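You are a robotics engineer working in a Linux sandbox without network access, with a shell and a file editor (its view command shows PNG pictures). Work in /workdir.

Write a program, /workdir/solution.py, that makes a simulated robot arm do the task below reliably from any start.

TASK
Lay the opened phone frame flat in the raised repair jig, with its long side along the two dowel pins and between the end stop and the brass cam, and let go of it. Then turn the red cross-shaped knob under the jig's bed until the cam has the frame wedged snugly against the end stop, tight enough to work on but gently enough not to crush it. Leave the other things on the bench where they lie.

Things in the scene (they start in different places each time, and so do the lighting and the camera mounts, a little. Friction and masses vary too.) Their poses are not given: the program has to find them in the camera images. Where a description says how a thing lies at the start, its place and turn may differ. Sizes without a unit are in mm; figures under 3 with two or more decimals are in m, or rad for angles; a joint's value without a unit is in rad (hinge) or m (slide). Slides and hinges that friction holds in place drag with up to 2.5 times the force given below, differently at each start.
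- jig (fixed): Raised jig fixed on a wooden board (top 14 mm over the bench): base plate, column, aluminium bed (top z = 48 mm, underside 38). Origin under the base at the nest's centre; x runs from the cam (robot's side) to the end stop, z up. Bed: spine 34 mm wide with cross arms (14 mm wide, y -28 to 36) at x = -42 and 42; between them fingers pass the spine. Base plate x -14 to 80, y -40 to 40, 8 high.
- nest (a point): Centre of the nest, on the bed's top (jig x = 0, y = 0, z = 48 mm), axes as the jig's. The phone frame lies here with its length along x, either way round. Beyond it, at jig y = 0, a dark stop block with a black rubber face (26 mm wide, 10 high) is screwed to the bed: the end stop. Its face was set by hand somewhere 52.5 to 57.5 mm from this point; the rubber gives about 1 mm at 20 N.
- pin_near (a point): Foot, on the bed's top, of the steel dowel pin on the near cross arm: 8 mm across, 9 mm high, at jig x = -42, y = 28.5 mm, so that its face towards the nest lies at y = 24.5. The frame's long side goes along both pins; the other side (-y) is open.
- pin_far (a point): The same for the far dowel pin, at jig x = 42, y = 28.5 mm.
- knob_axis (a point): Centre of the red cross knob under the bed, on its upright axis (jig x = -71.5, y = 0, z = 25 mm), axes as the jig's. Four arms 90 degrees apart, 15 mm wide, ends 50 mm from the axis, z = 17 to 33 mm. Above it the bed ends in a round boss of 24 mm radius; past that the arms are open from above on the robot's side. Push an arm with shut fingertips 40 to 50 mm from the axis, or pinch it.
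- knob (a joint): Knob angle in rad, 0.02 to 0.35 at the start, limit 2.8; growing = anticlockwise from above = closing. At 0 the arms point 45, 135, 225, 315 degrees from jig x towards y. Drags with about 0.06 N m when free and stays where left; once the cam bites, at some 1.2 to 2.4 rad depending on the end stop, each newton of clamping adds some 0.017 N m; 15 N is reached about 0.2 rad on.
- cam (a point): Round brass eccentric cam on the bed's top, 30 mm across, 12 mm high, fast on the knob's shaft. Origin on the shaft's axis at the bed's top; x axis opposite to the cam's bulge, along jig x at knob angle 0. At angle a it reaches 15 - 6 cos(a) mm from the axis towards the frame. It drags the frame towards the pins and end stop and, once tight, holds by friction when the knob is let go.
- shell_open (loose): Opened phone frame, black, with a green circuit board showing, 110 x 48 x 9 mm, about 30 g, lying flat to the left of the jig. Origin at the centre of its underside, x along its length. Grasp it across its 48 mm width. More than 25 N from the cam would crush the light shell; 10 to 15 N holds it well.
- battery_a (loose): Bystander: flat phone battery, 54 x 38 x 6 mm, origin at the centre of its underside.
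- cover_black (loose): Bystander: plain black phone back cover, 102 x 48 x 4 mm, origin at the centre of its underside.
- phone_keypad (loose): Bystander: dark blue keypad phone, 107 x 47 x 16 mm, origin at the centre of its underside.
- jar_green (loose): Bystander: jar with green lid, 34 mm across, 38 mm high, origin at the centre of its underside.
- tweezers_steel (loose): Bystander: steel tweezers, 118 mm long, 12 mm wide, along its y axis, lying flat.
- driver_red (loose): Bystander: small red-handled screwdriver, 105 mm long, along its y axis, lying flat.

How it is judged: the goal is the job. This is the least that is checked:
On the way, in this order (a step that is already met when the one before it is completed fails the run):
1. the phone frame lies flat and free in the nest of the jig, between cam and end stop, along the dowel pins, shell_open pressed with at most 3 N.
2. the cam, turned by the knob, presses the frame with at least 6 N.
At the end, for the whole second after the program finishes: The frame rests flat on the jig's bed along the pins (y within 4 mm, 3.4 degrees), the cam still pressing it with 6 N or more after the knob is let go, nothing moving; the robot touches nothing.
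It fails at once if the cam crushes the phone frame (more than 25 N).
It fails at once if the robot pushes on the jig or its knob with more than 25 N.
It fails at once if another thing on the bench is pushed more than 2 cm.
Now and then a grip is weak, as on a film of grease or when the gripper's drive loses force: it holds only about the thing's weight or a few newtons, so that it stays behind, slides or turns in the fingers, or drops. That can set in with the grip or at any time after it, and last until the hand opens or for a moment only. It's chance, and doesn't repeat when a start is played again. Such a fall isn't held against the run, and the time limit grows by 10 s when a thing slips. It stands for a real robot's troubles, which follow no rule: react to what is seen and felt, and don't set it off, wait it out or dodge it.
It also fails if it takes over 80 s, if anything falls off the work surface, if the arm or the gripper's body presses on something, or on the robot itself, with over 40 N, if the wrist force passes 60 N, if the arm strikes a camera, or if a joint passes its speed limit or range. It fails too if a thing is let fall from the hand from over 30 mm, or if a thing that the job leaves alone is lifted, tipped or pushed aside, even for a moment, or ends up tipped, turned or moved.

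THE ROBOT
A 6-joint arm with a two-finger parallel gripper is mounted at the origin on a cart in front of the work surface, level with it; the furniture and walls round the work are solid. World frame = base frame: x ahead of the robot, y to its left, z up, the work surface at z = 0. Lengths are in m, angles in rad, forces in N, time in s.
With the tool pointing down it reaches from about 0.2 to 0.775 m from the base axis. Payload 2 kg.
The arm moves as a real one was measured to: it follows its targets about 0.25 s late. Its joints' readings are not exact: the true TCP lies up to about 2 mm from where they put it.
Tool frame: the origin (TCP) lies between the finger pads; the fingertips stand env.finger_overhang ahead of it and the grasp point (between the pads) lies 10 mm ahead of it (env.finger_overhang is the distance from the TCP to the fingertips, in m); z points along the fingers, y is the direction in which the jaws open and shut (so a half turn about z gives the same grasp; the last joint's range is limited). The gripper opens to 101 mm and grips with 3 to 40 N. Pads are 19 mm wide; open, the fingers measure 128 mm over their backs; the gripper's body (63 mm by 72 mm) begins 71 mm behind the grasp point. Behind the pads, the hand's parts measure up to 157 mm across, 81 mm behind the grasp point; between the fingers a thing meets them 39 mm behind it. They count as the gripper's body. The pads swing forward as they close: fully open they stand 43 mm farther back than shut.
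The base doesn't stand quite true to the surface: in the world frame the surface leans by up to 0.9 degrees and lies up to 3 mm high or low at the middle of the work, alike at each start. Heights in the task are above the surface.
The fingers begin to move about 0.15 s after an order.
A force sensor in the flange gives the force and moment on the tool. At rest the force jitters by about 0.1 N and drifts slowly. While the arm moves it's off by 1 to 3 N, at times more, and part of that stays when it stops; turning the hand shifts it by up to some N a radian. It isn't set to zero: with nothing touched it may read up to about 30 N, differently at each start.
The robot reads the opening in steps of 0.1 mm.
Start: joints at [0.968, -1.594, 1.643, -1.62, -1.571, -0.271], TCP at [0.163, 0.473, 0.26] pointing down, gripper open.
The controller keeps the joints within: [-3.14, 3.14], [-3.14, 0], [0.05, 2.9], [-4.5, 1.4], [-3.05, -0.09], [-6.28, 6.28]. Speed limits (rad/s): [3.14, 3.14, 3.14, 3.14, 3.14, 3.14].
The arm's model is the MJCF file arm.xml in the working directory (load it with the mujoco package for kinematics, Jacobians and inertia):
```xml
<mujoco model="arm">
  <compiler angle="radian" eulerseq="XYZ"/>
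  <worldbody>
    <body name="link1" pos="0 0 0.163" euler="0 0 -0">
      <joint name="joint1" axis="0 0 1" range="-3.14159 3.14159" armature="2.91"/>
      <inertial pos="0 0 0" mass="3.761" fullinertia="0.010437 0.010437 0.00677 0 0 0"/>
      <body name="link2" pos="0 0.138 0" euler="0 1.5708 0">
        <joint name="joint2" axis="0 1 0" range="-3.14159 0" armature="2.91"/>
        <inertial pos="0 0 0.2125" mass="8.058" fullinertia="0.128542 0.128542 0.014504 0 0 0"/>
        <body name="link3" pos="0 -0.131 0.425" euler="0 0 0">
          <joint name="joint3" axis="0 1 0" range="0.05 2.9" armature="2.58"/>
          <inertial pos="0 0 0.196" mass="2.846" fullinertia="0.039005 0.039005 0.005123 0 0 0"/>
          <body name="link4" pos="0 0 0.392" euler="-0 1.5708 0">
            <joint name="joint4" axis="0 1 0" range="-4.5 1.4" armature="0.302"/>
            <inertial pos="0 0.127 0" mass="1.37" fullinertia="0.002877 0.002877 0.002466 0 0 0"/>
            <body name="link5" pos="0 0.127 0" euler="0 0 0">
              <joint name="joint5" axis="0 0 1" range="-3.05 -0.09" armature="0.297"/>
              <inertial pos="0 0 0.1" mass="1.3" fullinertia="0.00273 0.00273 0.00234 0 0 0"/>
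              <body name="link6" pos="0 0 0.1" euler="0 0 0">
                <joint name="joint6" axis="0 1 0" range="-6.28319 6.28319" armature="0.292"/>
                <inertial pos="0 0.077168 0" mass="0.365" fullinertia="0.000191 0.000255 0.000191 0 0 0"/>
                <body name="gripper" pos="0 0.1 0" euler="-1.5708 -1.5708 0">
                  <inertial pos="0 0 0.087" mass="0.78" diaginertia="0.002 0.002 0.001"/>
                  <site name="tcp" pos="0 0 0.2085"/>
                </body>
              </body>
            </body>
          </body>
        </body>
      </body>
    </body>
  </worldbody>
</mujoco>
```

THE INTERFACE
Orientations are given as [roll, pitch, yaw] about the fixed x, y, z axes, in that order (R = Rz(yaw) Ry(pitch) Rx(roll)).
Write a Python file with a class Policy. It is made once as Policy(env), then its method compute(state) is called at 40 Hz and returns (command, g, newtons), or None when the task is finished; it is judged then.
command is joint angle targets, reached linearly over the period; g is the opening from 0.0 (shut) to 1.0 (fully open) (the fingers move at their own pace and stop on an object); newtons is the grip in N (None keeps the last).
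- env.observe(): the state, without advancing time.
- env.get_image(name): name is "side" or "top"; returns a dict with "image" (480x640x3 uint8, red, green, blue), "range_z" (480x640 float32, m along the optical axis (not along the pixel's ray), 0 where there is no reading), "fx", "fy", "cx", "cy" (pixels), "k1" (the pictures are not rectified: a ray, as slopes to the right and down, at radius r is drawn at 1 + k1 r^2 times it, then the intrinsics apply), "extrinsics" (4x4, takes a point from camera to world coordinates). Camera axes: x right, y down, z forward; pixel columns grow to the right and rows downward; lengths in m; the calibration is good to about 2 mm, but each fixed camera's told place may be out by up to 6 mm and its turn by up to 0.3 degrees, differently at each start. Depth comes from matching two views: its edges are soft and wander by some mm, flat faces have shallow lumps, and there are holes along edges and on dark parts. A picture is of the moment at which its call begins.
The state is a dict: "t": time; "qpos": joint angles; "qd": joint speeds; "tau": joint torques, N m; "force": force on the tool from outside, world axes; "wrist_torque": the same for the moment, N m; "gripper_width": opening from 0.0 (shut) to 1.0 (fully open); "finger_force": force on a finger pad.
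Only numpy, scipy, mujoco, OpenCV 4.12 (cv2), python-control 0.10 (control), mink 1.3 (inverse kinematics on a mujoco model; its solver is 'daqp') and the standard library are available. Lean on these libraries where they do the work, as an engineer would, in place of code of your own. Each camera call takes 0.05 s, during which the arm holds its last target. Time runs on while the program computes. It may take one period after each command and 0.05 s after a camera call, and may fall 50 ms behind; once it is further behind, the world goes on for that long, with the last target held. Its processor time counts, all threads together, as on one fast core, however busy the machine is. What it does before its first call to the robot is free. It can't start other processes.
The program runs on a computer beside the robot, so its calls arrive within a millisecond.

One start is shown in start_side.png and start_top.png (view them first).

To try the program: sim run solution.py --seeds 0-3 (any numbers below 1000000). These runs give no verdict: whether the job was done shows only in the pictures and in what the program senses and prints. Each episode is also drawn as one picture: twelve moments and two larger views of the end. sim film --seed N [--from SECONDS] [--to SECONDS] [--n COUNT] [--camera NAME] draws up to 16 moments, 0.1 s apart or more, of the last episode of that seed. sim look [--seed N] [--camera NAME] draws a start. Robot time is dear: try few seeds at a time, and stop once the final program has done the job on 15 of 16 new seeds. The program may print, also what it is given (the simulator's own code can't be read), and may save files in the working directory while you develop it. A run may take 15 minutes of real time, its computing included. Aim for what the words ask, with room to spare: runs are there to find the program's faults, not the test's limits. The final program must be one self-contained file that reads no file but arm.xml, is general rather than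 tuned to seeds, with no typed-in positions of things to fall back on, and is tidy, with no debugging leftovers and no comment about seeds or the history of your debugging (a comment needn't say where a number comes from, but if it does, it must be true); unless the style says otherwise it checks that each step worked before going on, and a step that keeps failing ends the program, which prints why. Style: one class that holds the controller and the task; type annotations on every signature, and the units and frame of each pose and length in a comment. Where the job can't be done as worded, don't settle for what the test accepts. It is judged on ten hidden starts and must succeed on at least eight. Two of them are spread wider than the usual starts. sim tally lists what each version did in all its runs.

View /workdir/start_side.png

View /workdir/start_top.png

```bash
cd /workdir; ls -la; sim --help; cat arm.xml | head -5; nproc; python -V; python -c "import matplotlib; print(matplotlib.__version__)"
```

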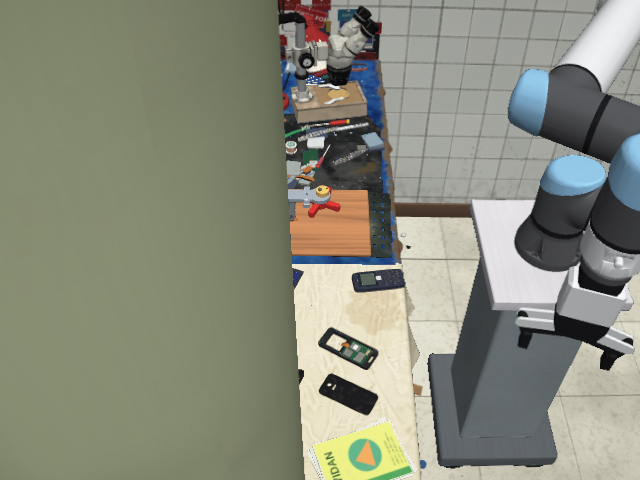

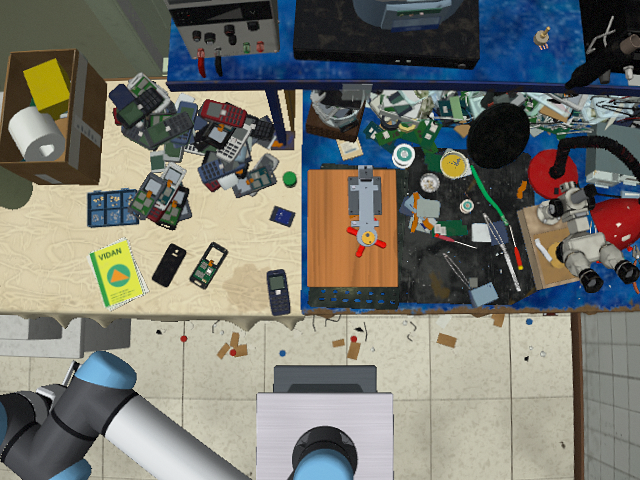

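```text
total 892
drwxr-xr-x  3 agent agent   4096 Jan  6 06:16 .
drwxr-xr-x 23 root  root    4096 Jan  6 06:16 ..
-rw-r--r--  1 agent agent   1909 Jan  1  1970 arm.xml
drwxr-xr-x  2 agent agent   4096 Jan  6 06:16 pics
-rw-r--r--  1 agent agent 360005 Jan  1  1970 start_side.png
-rw-r--r--  1 agent agent 532907 Jan  1  1970 start_top.png
usage: sim [-h] {run,look,film,tally} ...

positional arguments:
  {run,look,film,tally}

options:
  -h, --help            show this help message and exit
<mujoco model="arm">
  <compiler angle="radian" eulerseq="XYZ"/>
  <worldbody>
    <body name="link1" pos="0 0 0.163" euler="0 0 -0">
      <joint name="joint1" axis="0 0 1" range="-3.14159 3.14159" armature="2.91"/>
4
Python 3.13.15
3.11.2
```

```bash
cd /workdir; sim run --help; sim look --help; sim film --help; mkdir -p data; cat > cap.py <<'E'
import pickle, time, numpy as np
class Policy:
    def __init__(s, env):
        s.env=env
    def compute(s, st):
        d={n:[s.env.get_image(n) for _ in range(4)] for n in ('top','side')}
        d['st']=st
        print(st, s.env.finger_overhang, [a for a in dir(s.env) if a[0]!='_'])
        for n in ('top','side'):
            print({k:v for k,v in d[n][0].items() if k not in('image','range_z')})
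        import os
        i=len(os.listdir('data'))
        pickle.dump(d,open(f'data/c{time.time():.3f}.pkl','wb'))
        return None
E
sim run cap.py --seeds 0-1; ls data pics
```

```text
usage: sim run [-h] [--seeds SEEDS] [--film] program

positional arguments:
  program

options:
  -h, --help     show this help message and exit
  --seeds SEEDS
  --film
usage: sim look [-h] [--seed SEED] [--camera CAMERA]

options:
  -h, --help       show this help message and exit
  --seed SEED
  --camera CAMERA
usage: sim film [-h] [--seed SEED] [--from START] [--to STOP] [--n N]
                [--camera CAMERA]

options:
  -h, --help       show this help message and exit
  --seed SEED
  --from START
  --to STOP
  --n N
  --camera CAMERA
seed 0: ran (1.7 s)
  peaks (forces smoothed over 0.04 s; joint_speed as a share of its limit): {'wrist_N': 0.03, 'joint_speed': 0.0}
  printed:
    {'t': 0.0, 'qpos': array([ 0.967692, -1.5939  ,  1.643412, -1.6203  , -1.5708  , -0.271308]), 'qd': array([ 0.00068485, -0.00012566, -0.00083218, -0.00039333, -0.00074218,
            0.00017439]), 'tau': array([-2.18658610e-01, -2.13682086e+01, -2.25241868e+01, -2.42695048e+00,
           -1.74133190e-02,  6.76272651e-03]), 'force': array([  3.37941638,   6.36285649, -10.64933954]), 'wrist_torque': array([ 0.15747105, -0.20050921, -0.06881276]), 'finger_force': 0.0, 'gripper_width': 1.0000595238095238} 0.025 ['Unreachable', 'finger_overhang', 'get_image', 'observe']
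    {'fx': 582.6055626989561, 'fy': 582.6055626989561, 'cx': 319.84637833139067, 'cy': 238.5852308931957, 'k1': -0.14581465607890975, 'extrinsics': array([[ 0.00260469, -0.98669171,  0.16258129,  0.31620177],
           [-0.99999531, -0.00230762,  0.00201605,  0.03169941],
           [-0.00161405, -0.16258578, -0.98669309,  1.36266654],
           [ 0.        ,  0.        ,  0.        ,  1.        ]])}
    {'fx': 621.8849748326477, 'fy': 621.8849748326477, 'cx': 317.4676933179628, 'cy': 230.51844892653722, 'k1': -0.12594615916079613, 'extrinsics': array([[-9.99248665e-01, -2.63496731e-02,  2.84218235e-02,
             4.71970217e-01],
           [-3.87543196e-02,  6.87941064e-01, -7.24731120e-01,
             9.67413519e-01],
           [-4.56111435e-04, -7.25288072e-01, -6.88445353e-01,
             9.79128053e-01],
           [ 0.00000000e+00,  0.00000000e+00,  0.00000000e+00,
             1.00000000e+00]])}
seed 1: ran (1.76 s, 0.06 s of it while the program computed)
  peaks (forces smoothed over 0.04 s; joint_speed as a share of its limit): {'wrist_N': 0.03, 'joint_speed': 0.0}
  printed:
    {'t': 0.0, 'qpos': array([ 0.967704, -1.5939  ,  1.6434  , -1.6203  , -1.5708  , -0.271296]), 'qd': array([ 1.39129847e-04,  2.59038121e-04, -7.15789062e-04, -9.77325705e-05,
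            7.76399315e-04,  8.62966367e-04]), 'tau': array([-2.15023174e-01, -2.13901921e+01, -2.25158895e+01, -2.42446083e+00,
            1.11205695e-03,  1.56685520e-02]), 'force': array([ 0.91096092, -6.16028318, -2.74862286]), 'wrist_torque': array([-0.05908393,  0.02809838, -0.06772869]), 'finger_force': 0.0, 'gripper_width': 1.0000595238095238} 0.025 ['Unreachable', 'finger_overhang', 'get_image', 'observe']
    {'fx': 582.6055626989561, 'fy': 582.6055626989561, 'cx': 319.84637833139067, 'cy': 238.5852308931957, 'k1': -0.14581465607890975, 'extrinsics': array([[-1.90970069e-02, -9.90206451e-01,  1.38298546e-01,
             3.15938325e-01],
           [-9.99817619e-01,  1.88886480e-02, -2.81899496e-03,
             2.10261457e-02],
           [ 1.79114450e-04, -1.38327157e-01, -9.90386574e-01,
             1.35814384e+00],
           [ 0.00000000e+00,  0.00000000e+00,  0.00000000e+00,
             1.00000000e+00]])}
    {'fx': 621.8849748326477, 'fy': 621.8849748326477, 'cx': 317.4676933179628, 'cy': 230.51844892653722, 'k1': -0.12594615916079613, 'extrinsics': array([[-0.9997735 , -0.01687973,  0.01296245,  0.48975633],
           [-0.02105955,  0.69667513, -0.71707758,  0.97231611],
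           [ 0.00307346, -0.71718815, -0.69687281,  1.00219386],
           [ 0.        ,  0.        ,  0.        ,  1.        ]])}
2 run
data:
c1799216257.143.pkl
c1799216258.162.pkl

pics:
```

```bash
cd /workdir; sed -i '/print/d; /for n in (.top.,.side.):$/d' cap.py; sim run cap.py --seeds 2-11 | grep -c ran; ls data; cat > viz.py <<'E'
import pickle,glob,numpy as np,cv2
import matplotlib; matplotlib.use('Agg'); import matplotlib.pyplot as plt
F=sorted(glob.glob('data/c*.pkl'))
D=[pickle.load(open(f,'rb')) for f in F]
def proj(c,P):
    T=np.linalg.inv(c['extrinsics']); p=P@T[:3,:3].T+T[:3,3]
    x=p[...,0]/p[...,2];y=p[...,1]/p[...,2];k=1+c['k1']*(x*x+y*y)
    return c['fx']*x*k+c['cx'],c['fy']*y*k+c['cy']
def cloud(c,z):
    v,u=np.mgrid[:480,:640]; xd=(u-c['cx'])/c['fx'];yd=(v-c['cy'])/c['fy'];x,y=xd,yd
    for _ in range(10):
        k=1+c['k1']*(x*x+y*y);x=xd/k;y=yd/k
    return np.stack([x*z,y*z,z],-1)@c['extrinsics'][:3,:3].T+c['extrinsics'][:3,3]
if __name__=='__main__':
    ims=[cv2.resize(d['top'][0]['image'][130:330,120:440],None,fx=2,fy=2,interpolation=cv2.INTER_CUBIC) for d in D]
    cv2.imwrite('a.png',np.vstack([np.hstack(ims[i:i+3]) for i in range(0,12,3)])[...,::-1])
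    ims=[cv2.resize(d['side'][0]['image'][140:440,200:440],None,fx=1.5,fy=1.5,interpolation=cv2.INTER_CUBIC) for d in D]
    cv2.imwrite('b.png',np.vstack([np.hstack(ims[i:i+4]) for i in range(0,12,4)])[...,::-1])
E
python viz.py
```

View /workdir/a.png

View /workdir/b.png

```text
10
c1799216257.143.pkl
c1799216258.162.pkl
c1799216298.922.pkl
c1799216299.110.pkl
c1799216299.401.pkl
c1799216299.528.pkl
c1799216321.777.pkl
c1799216322.929.pkl
c1799216323.002.pkl
c1799216325.107.pkl
c1799216336.392.pkl
c1799216337.049.pkl
```

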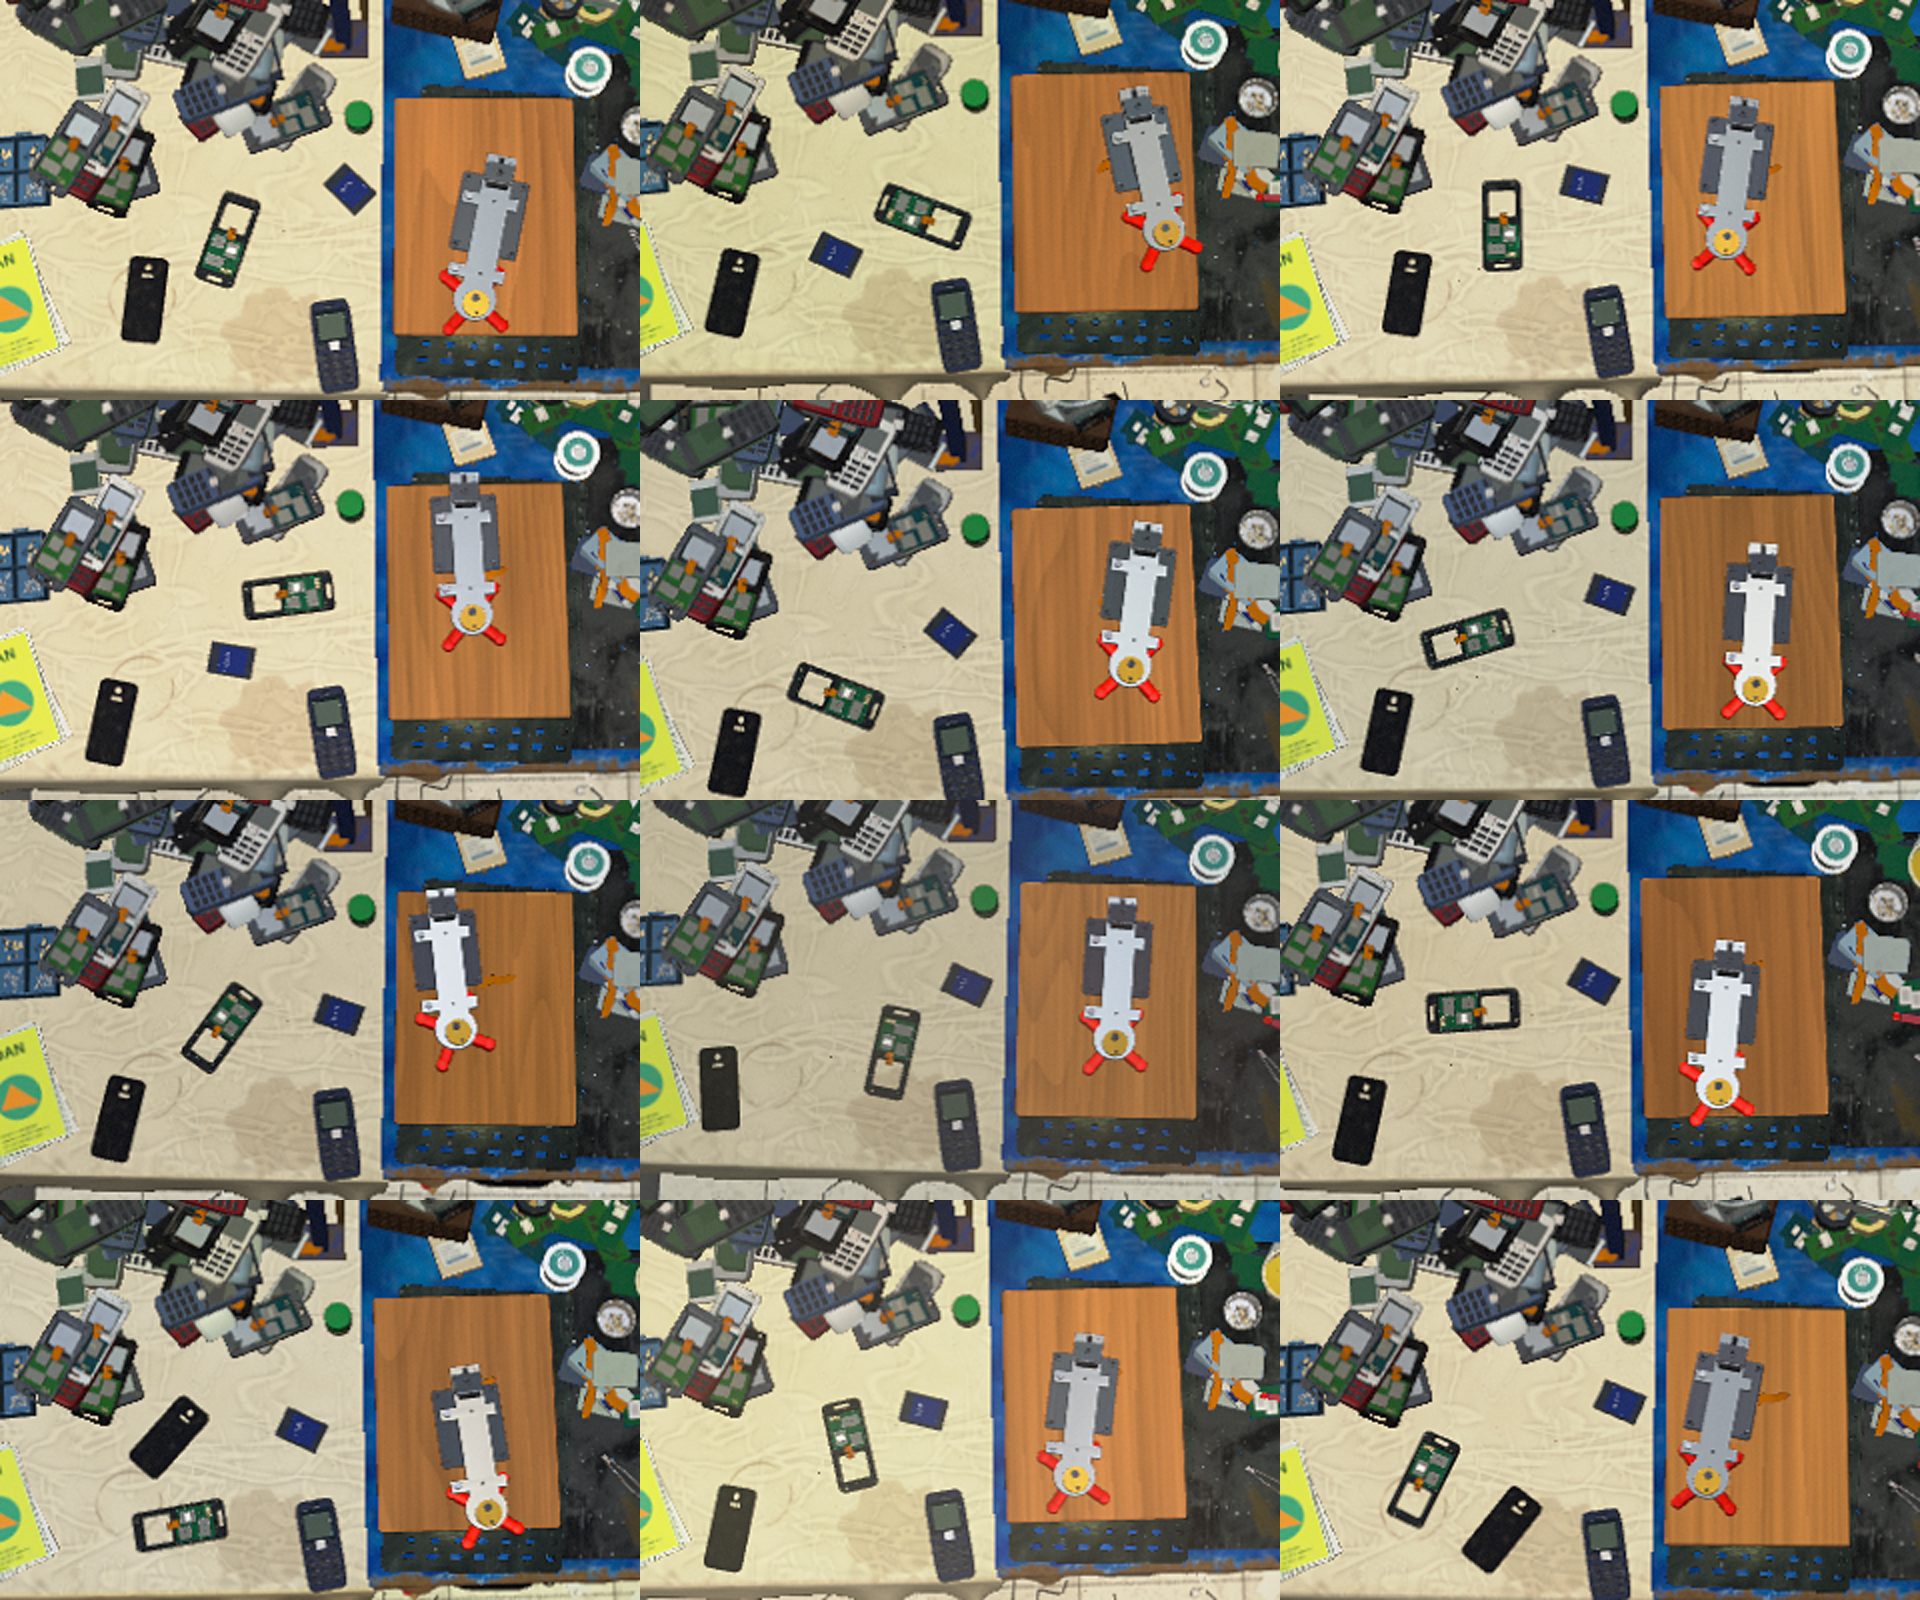

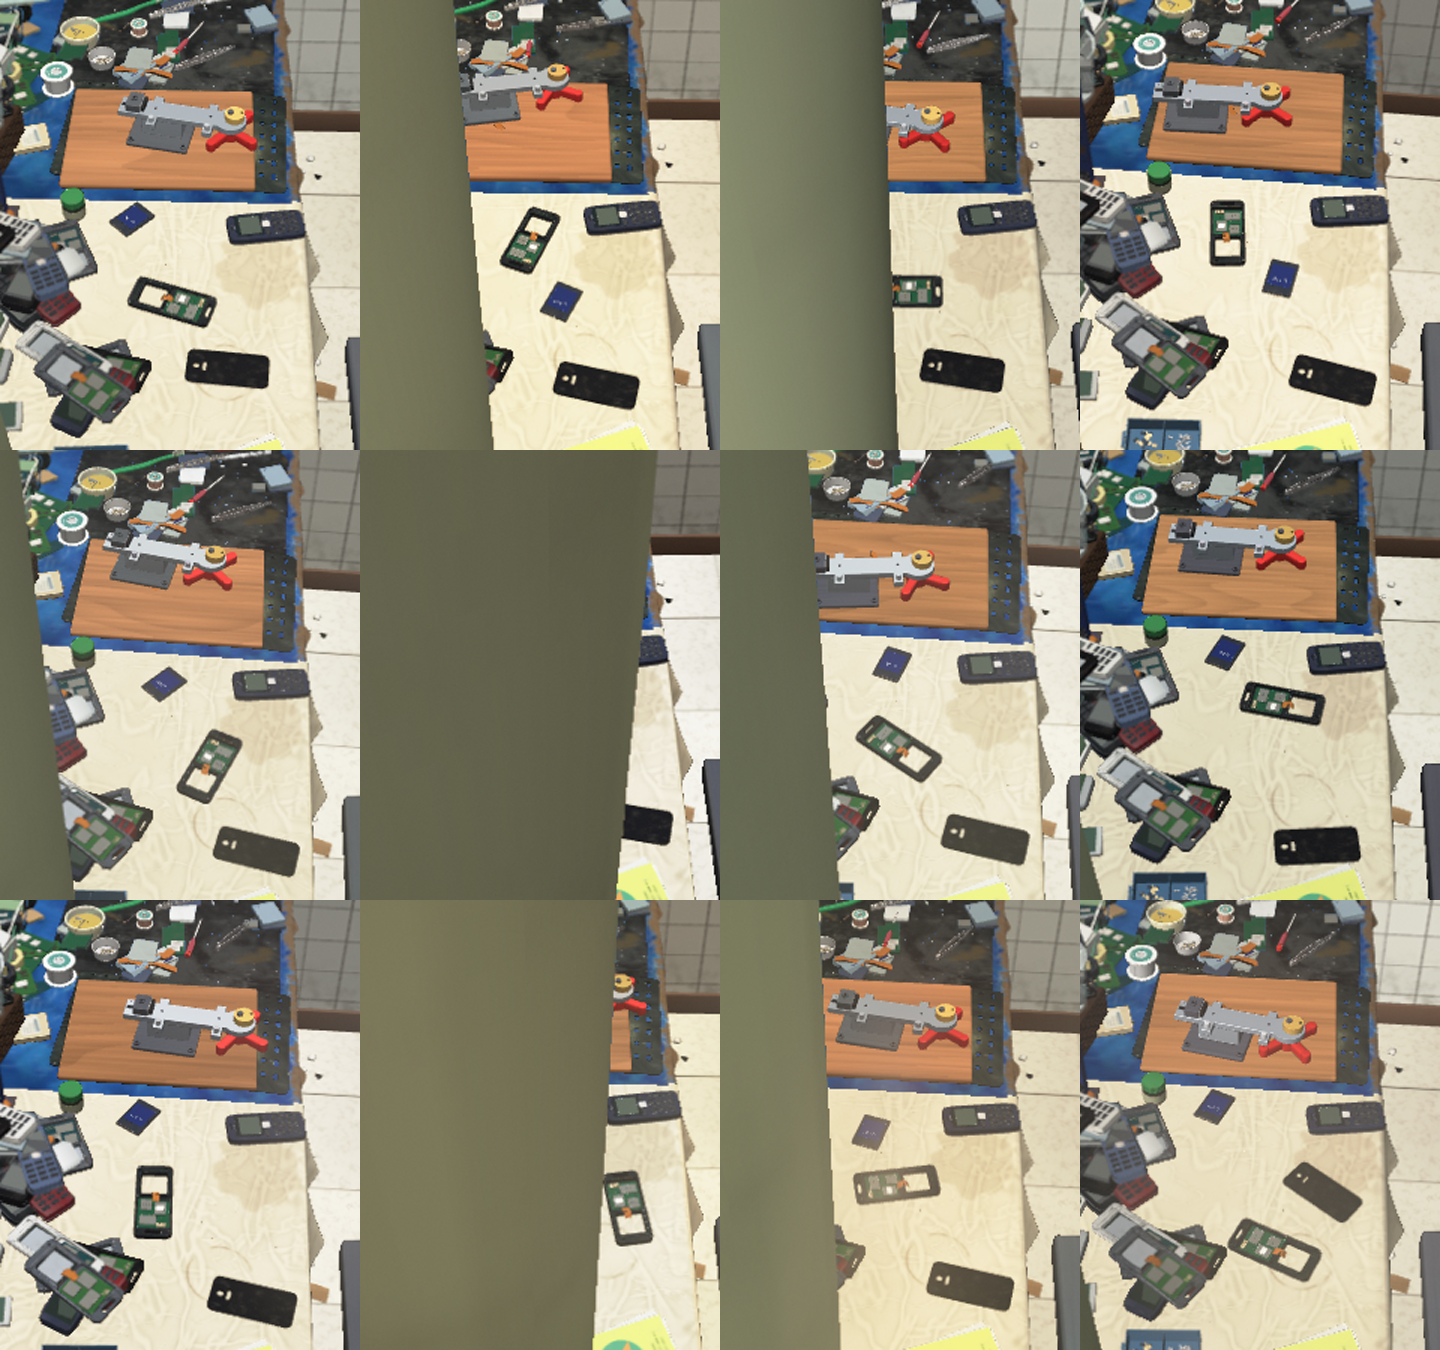

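```bash
cd /workdir; cat > v2.py <<'E'
from viz import *
fig,ax=plt.subplots(2,3,figsize=(21,14))
for r,i in enumerate((0,7)):
    cs=D[i]['top'];c=cs[0]
    im=np.mean([k['image'] for k in cs],0).astype(np.float32)
    print('noise',np.std(cs[0]['image'].astype(float)-cs[1]['image'])/1.414, np.median(np.abs(cs[0]['range_z']-cs[1]['range_z'])))
    xs=np.arange(.68,.38,-.0005);ys=np.arange(.08,-.16,-.0005)
    X,Y=np.meshgrid(xs,ys,indexing='ij');u,v=proj(c,np.stack([X,Y,X*0+.062],-1))
    ax[r,0].imshow(cv2.remap(im,u.astype('f4'),v.astype('f4'),cv2.INTER_CUBIC).clip(0,255)/255,extent=[ys[0],ys[-1],xs[-1],xs[0]])
    P=cloud(c,c['range_z']);Z=np.where(c['range_z']>0,P[...,2],np.nan)
    m=ax[r,1].imshow(Z[140:330,130:440],vmin=-.02,vmax=.08,cmap='turbo');plt.colorbar(m)
    m=ax[r,2].imshow(Z[140:330,130:440],vmin=-.02,vmax=.02,cmap='turbo');plt.colorbar(m)
plt.tight_layout();plt.savefig('a.png',dpi=85)
E
python v2.py
```

View /workdir/a.png

```text
noise 1.630819603656065 0.0036610067
noise 1.6288139780374813 0.0038096905
```

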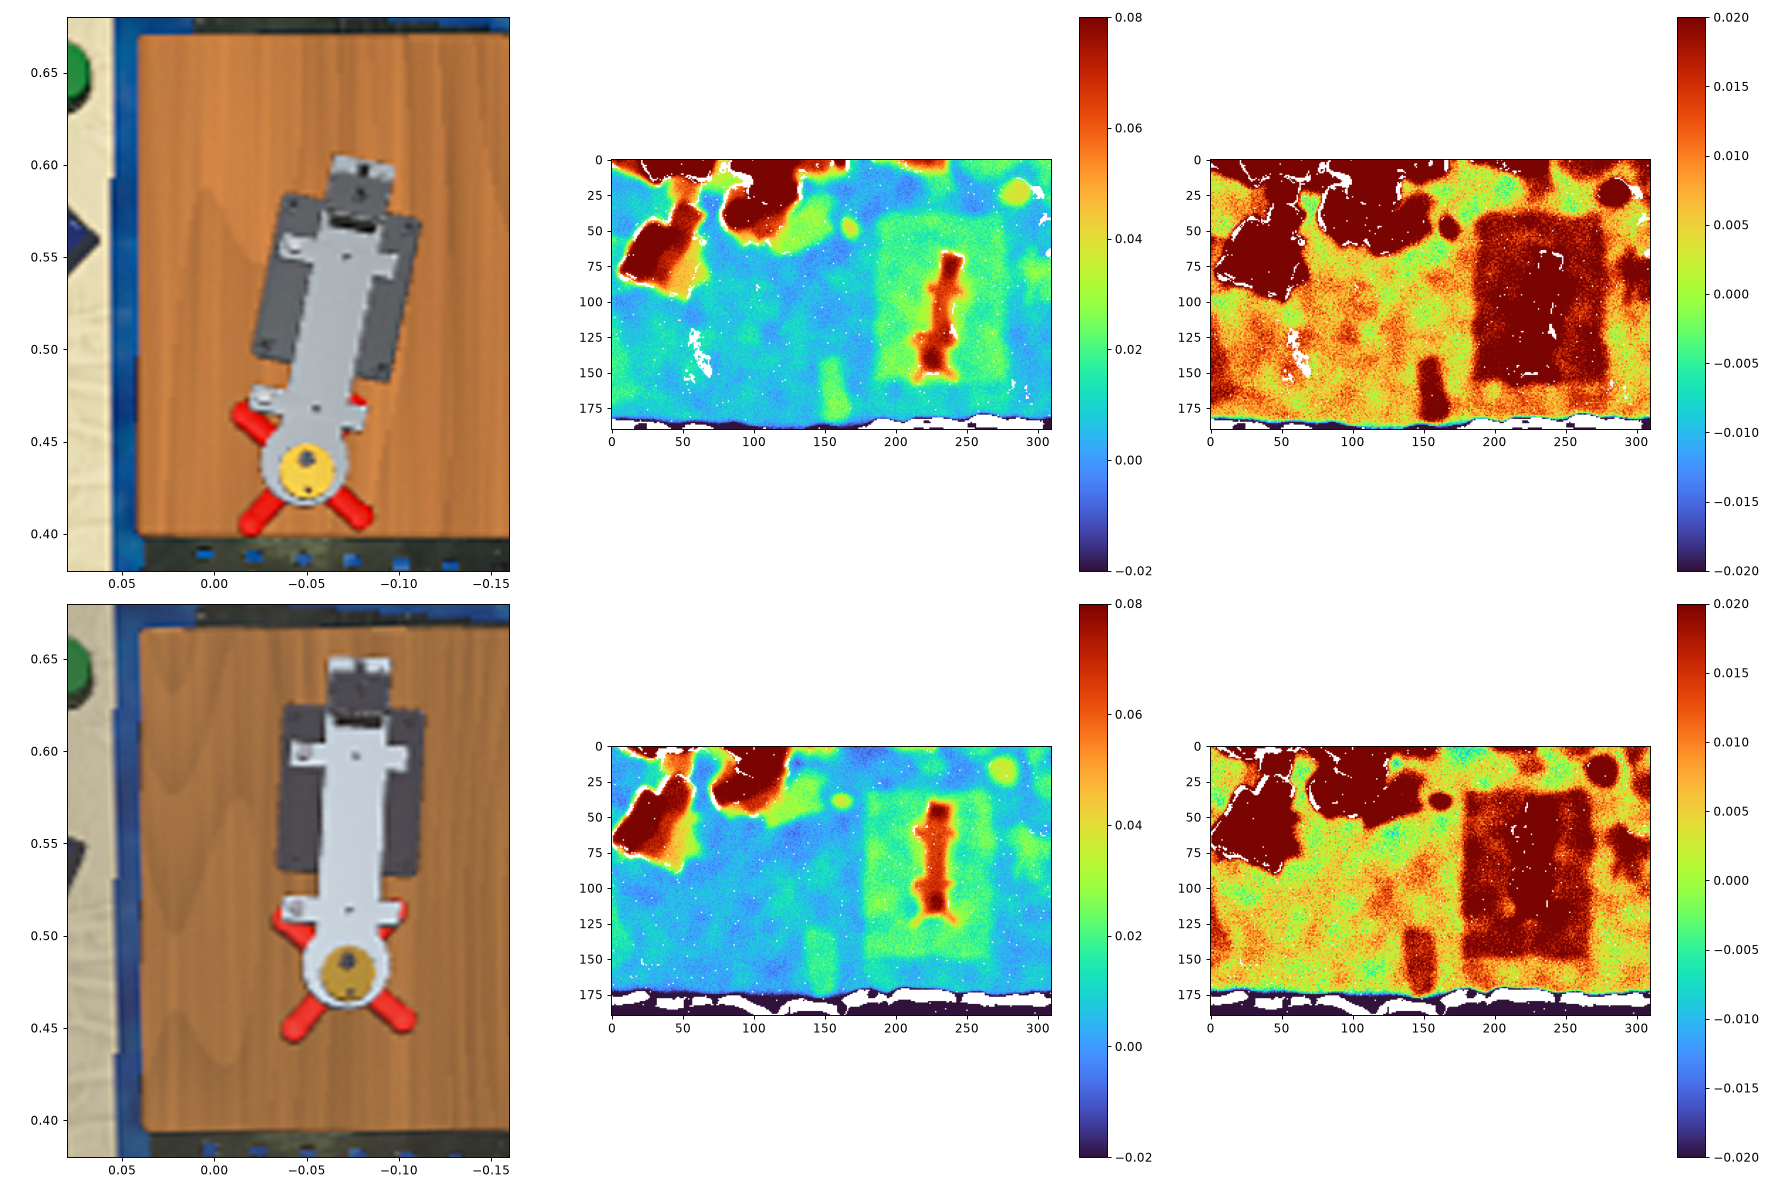

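```bash
cd /workdir; cat > base.txt <<'E'
import pickle, time, numpy as np, mujoco, mink
from scipy.spatial.transform import Rotation as Rot, Slerp
def down(yaw): return Rot.from_euler('xyz',[np.pi,0,yaw]).as_matrix()
class Base:
    def __init__(s, env):
        s.env=env; s.m=mujoco.MjModel.from_xml_path('arm.xml'); s.d=mujoco.MjData(s.m)
        s.cfg=mink.Configuration(s.m); s.task=mink.FrameTask('tcp','site',1.,.3)
        s.st=env.observe(); s.q=s.st['qpos'].copy(); s.p,s.R=s.fk(s.q); s.g=1.; s.N=20.; s.log=[]; s.pics={}; s.tag=''
        s.gen=s.run()
    def fk(s,q):
        s.d.qpos[:]=q; mujoco.mj_kinematics(s.m,s.d); return s.d.site_xpos[0].copy(), s.d.site_xmat[0].reshape(3,3).copy()
    def set(s,p,R):
        s.cfg.update(s.q); s.task.set_target(mink.SE3.from_rotation_and_translation(mink.SO3.from_matrix(R),p))
        for _ in range(2): s.cfg.integrate_inplace(mink.solve_ik(s.cfg,[s.task],1.,'daqp',1e-9),1.)
        s.q=s.cfg.q.copy(); s.p=np.array(p,float); s.R=R
    def move(s,p,R,T):
        p0=s.p.copy(); p=np.array(p,float); sl=Slerp([0,1],Rot.from_matrix([s.R,R])); n=int(T*40)
        for i in range(1,n+1):
            u=i/n; u=u**3*(10-15*u+6*u*u); s.set(p0+u*(p-p0),sl(u).as_matrix()); yield
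    def wait(s,T):
        for _ in range(int(T*40)): yield
    def pic(s,n):
        s.pics[n]=dict(top=s.env.get_image('top'),side=s.env.get_image('side'),pose=s.fk(s.st['qpos']),w=s.st['gripper_width'])
    def compute(s,st):
        s.st=st
        s.log.append(dict(st,tag=s.tag,cmd=s.p.copy(),qc=s.q.copy(),p=s.fk(st['qpos'])[0]))
        try: next(s.gen)
        except StopIteration:
            pickle.dump((s.log,s.pics),open('data/exp.pkl','wb')); return None
        return s.q,s.g,s.N
E
cat base.txt > e1.py; cat >> e1.py <<'E'
class Policy(Base):
    def touch(s,v):
        yield from s.wait(.5)
        f0=s.st['force'].copy()
        while s.st['force'][2]-f0[2]<5 and s.p[2]>-.02:
            s.set(s.p-[0,0,v/40],s.R); yield
        print('touch',s.st['gripper_width'],s.fk(s.st['qpos'])[0],s.p)
        s.set(s.fk(s.st['qpos'])[0]+[0,0,.002],s.R)
        yield from s.wait(.6)
    def run(s):
        print(Rot.from_matrix(s.R).as_euler('xyz'))
        s.pic('0'); y0=Rot.from_matrix(s.R).as_euler('xyz')[2]
        s.g=0; s.tag='cal'
        for n,(yaw,ax,a) in enumerate([(0,'y',0),(0,'y',-.7),(0,'x',-.8),(np.pi/2,'x',-.8)]):
            R=Rot.from_euler(ax,a).as_matrix()@down(yaw+np.round(y0/np.pi)*np.pi)
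            yield from s.move([.44,.16,.10],R,2); yield from s.wait(.6); s.pic(f'c{n}'); print(s.q)
        R=down(np.round(y0/np.pi)*np.pi)
        yield from s.move([.43,.16,.04],R,2)
        for w,z,v in ((0,.035,.005),(.475,.028,.01),(.62,.024,.005),(.75,.018,.02)):
            s.tag=f'touch{w}'
            yield from s.move([.43,.16,.04],R,.5); s.g=w; yield from s.wait(.8)
            yield from s.move([.43,.16,z],R,.5)
            yield from s.touch(v)
        s.tag='arc'; s.g=0
        yield from s.move([.43,.16,.08],R,1); yield from s.wait(1)
        for v in (.005,.02,-.01,-.002):
            for i in range(80): s.set(s.p+[0,v/40,0],R); yield
            yield from s.wait(1)
        s.tag='turn'
        yield from s.move(s.p,Rot.from_euler('z',1.5).as_matrix()@R,4); yield from s.wait(1)
E
sim run e1.py --seeds 0; ls pics
```

```text
seed 0: ran (48.5 s, 0.17 s of it while the program computed)
  peaks (forces smoothed over 0.04 s; joint_speed as a share of its limit): {'wrist_N': 39.36, 'joint_speed': 0.45}
  printed:
    [3.14158964e+00 1.60842844e-05 1.23900367e+00]
    [ 0.05850136 -1.57053096  2.04616805 -2.04644098 -1.57079266  0.05850503]
    [ 0.1043485  -1.70476458  2.62720091 -3.19055413 -1.63794434  0.07993407]
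    [ 0.48182171 -1.22894308  1.78048739 -1.67716719 -2.25969114  0.64386891]
    [ 0.48182181 -1.22894198  1.78048479 -1.67715896 -2.25969183 -0.92692307]
    touch 0.0 [0.43002562 0.16000362 0.02125732] [0.43 0.16 0.02]
    touch 0.4763690476190476 [0.4301963  0.16006163 0.02866852] [0.43   0.16   0.0265]
    touch 0.620436507936508 [0.43004156 0.16000029 0.02398706] [0.43  0.16  0.023]
    touch 0.7508333333333334 [0.43005919 0.15999822 0.01768655] [0.43   0.16   0.0145]
seed 0 drawn, picture: /workdir/pics/film_13_0.png
1 run
film_13_0.png
```

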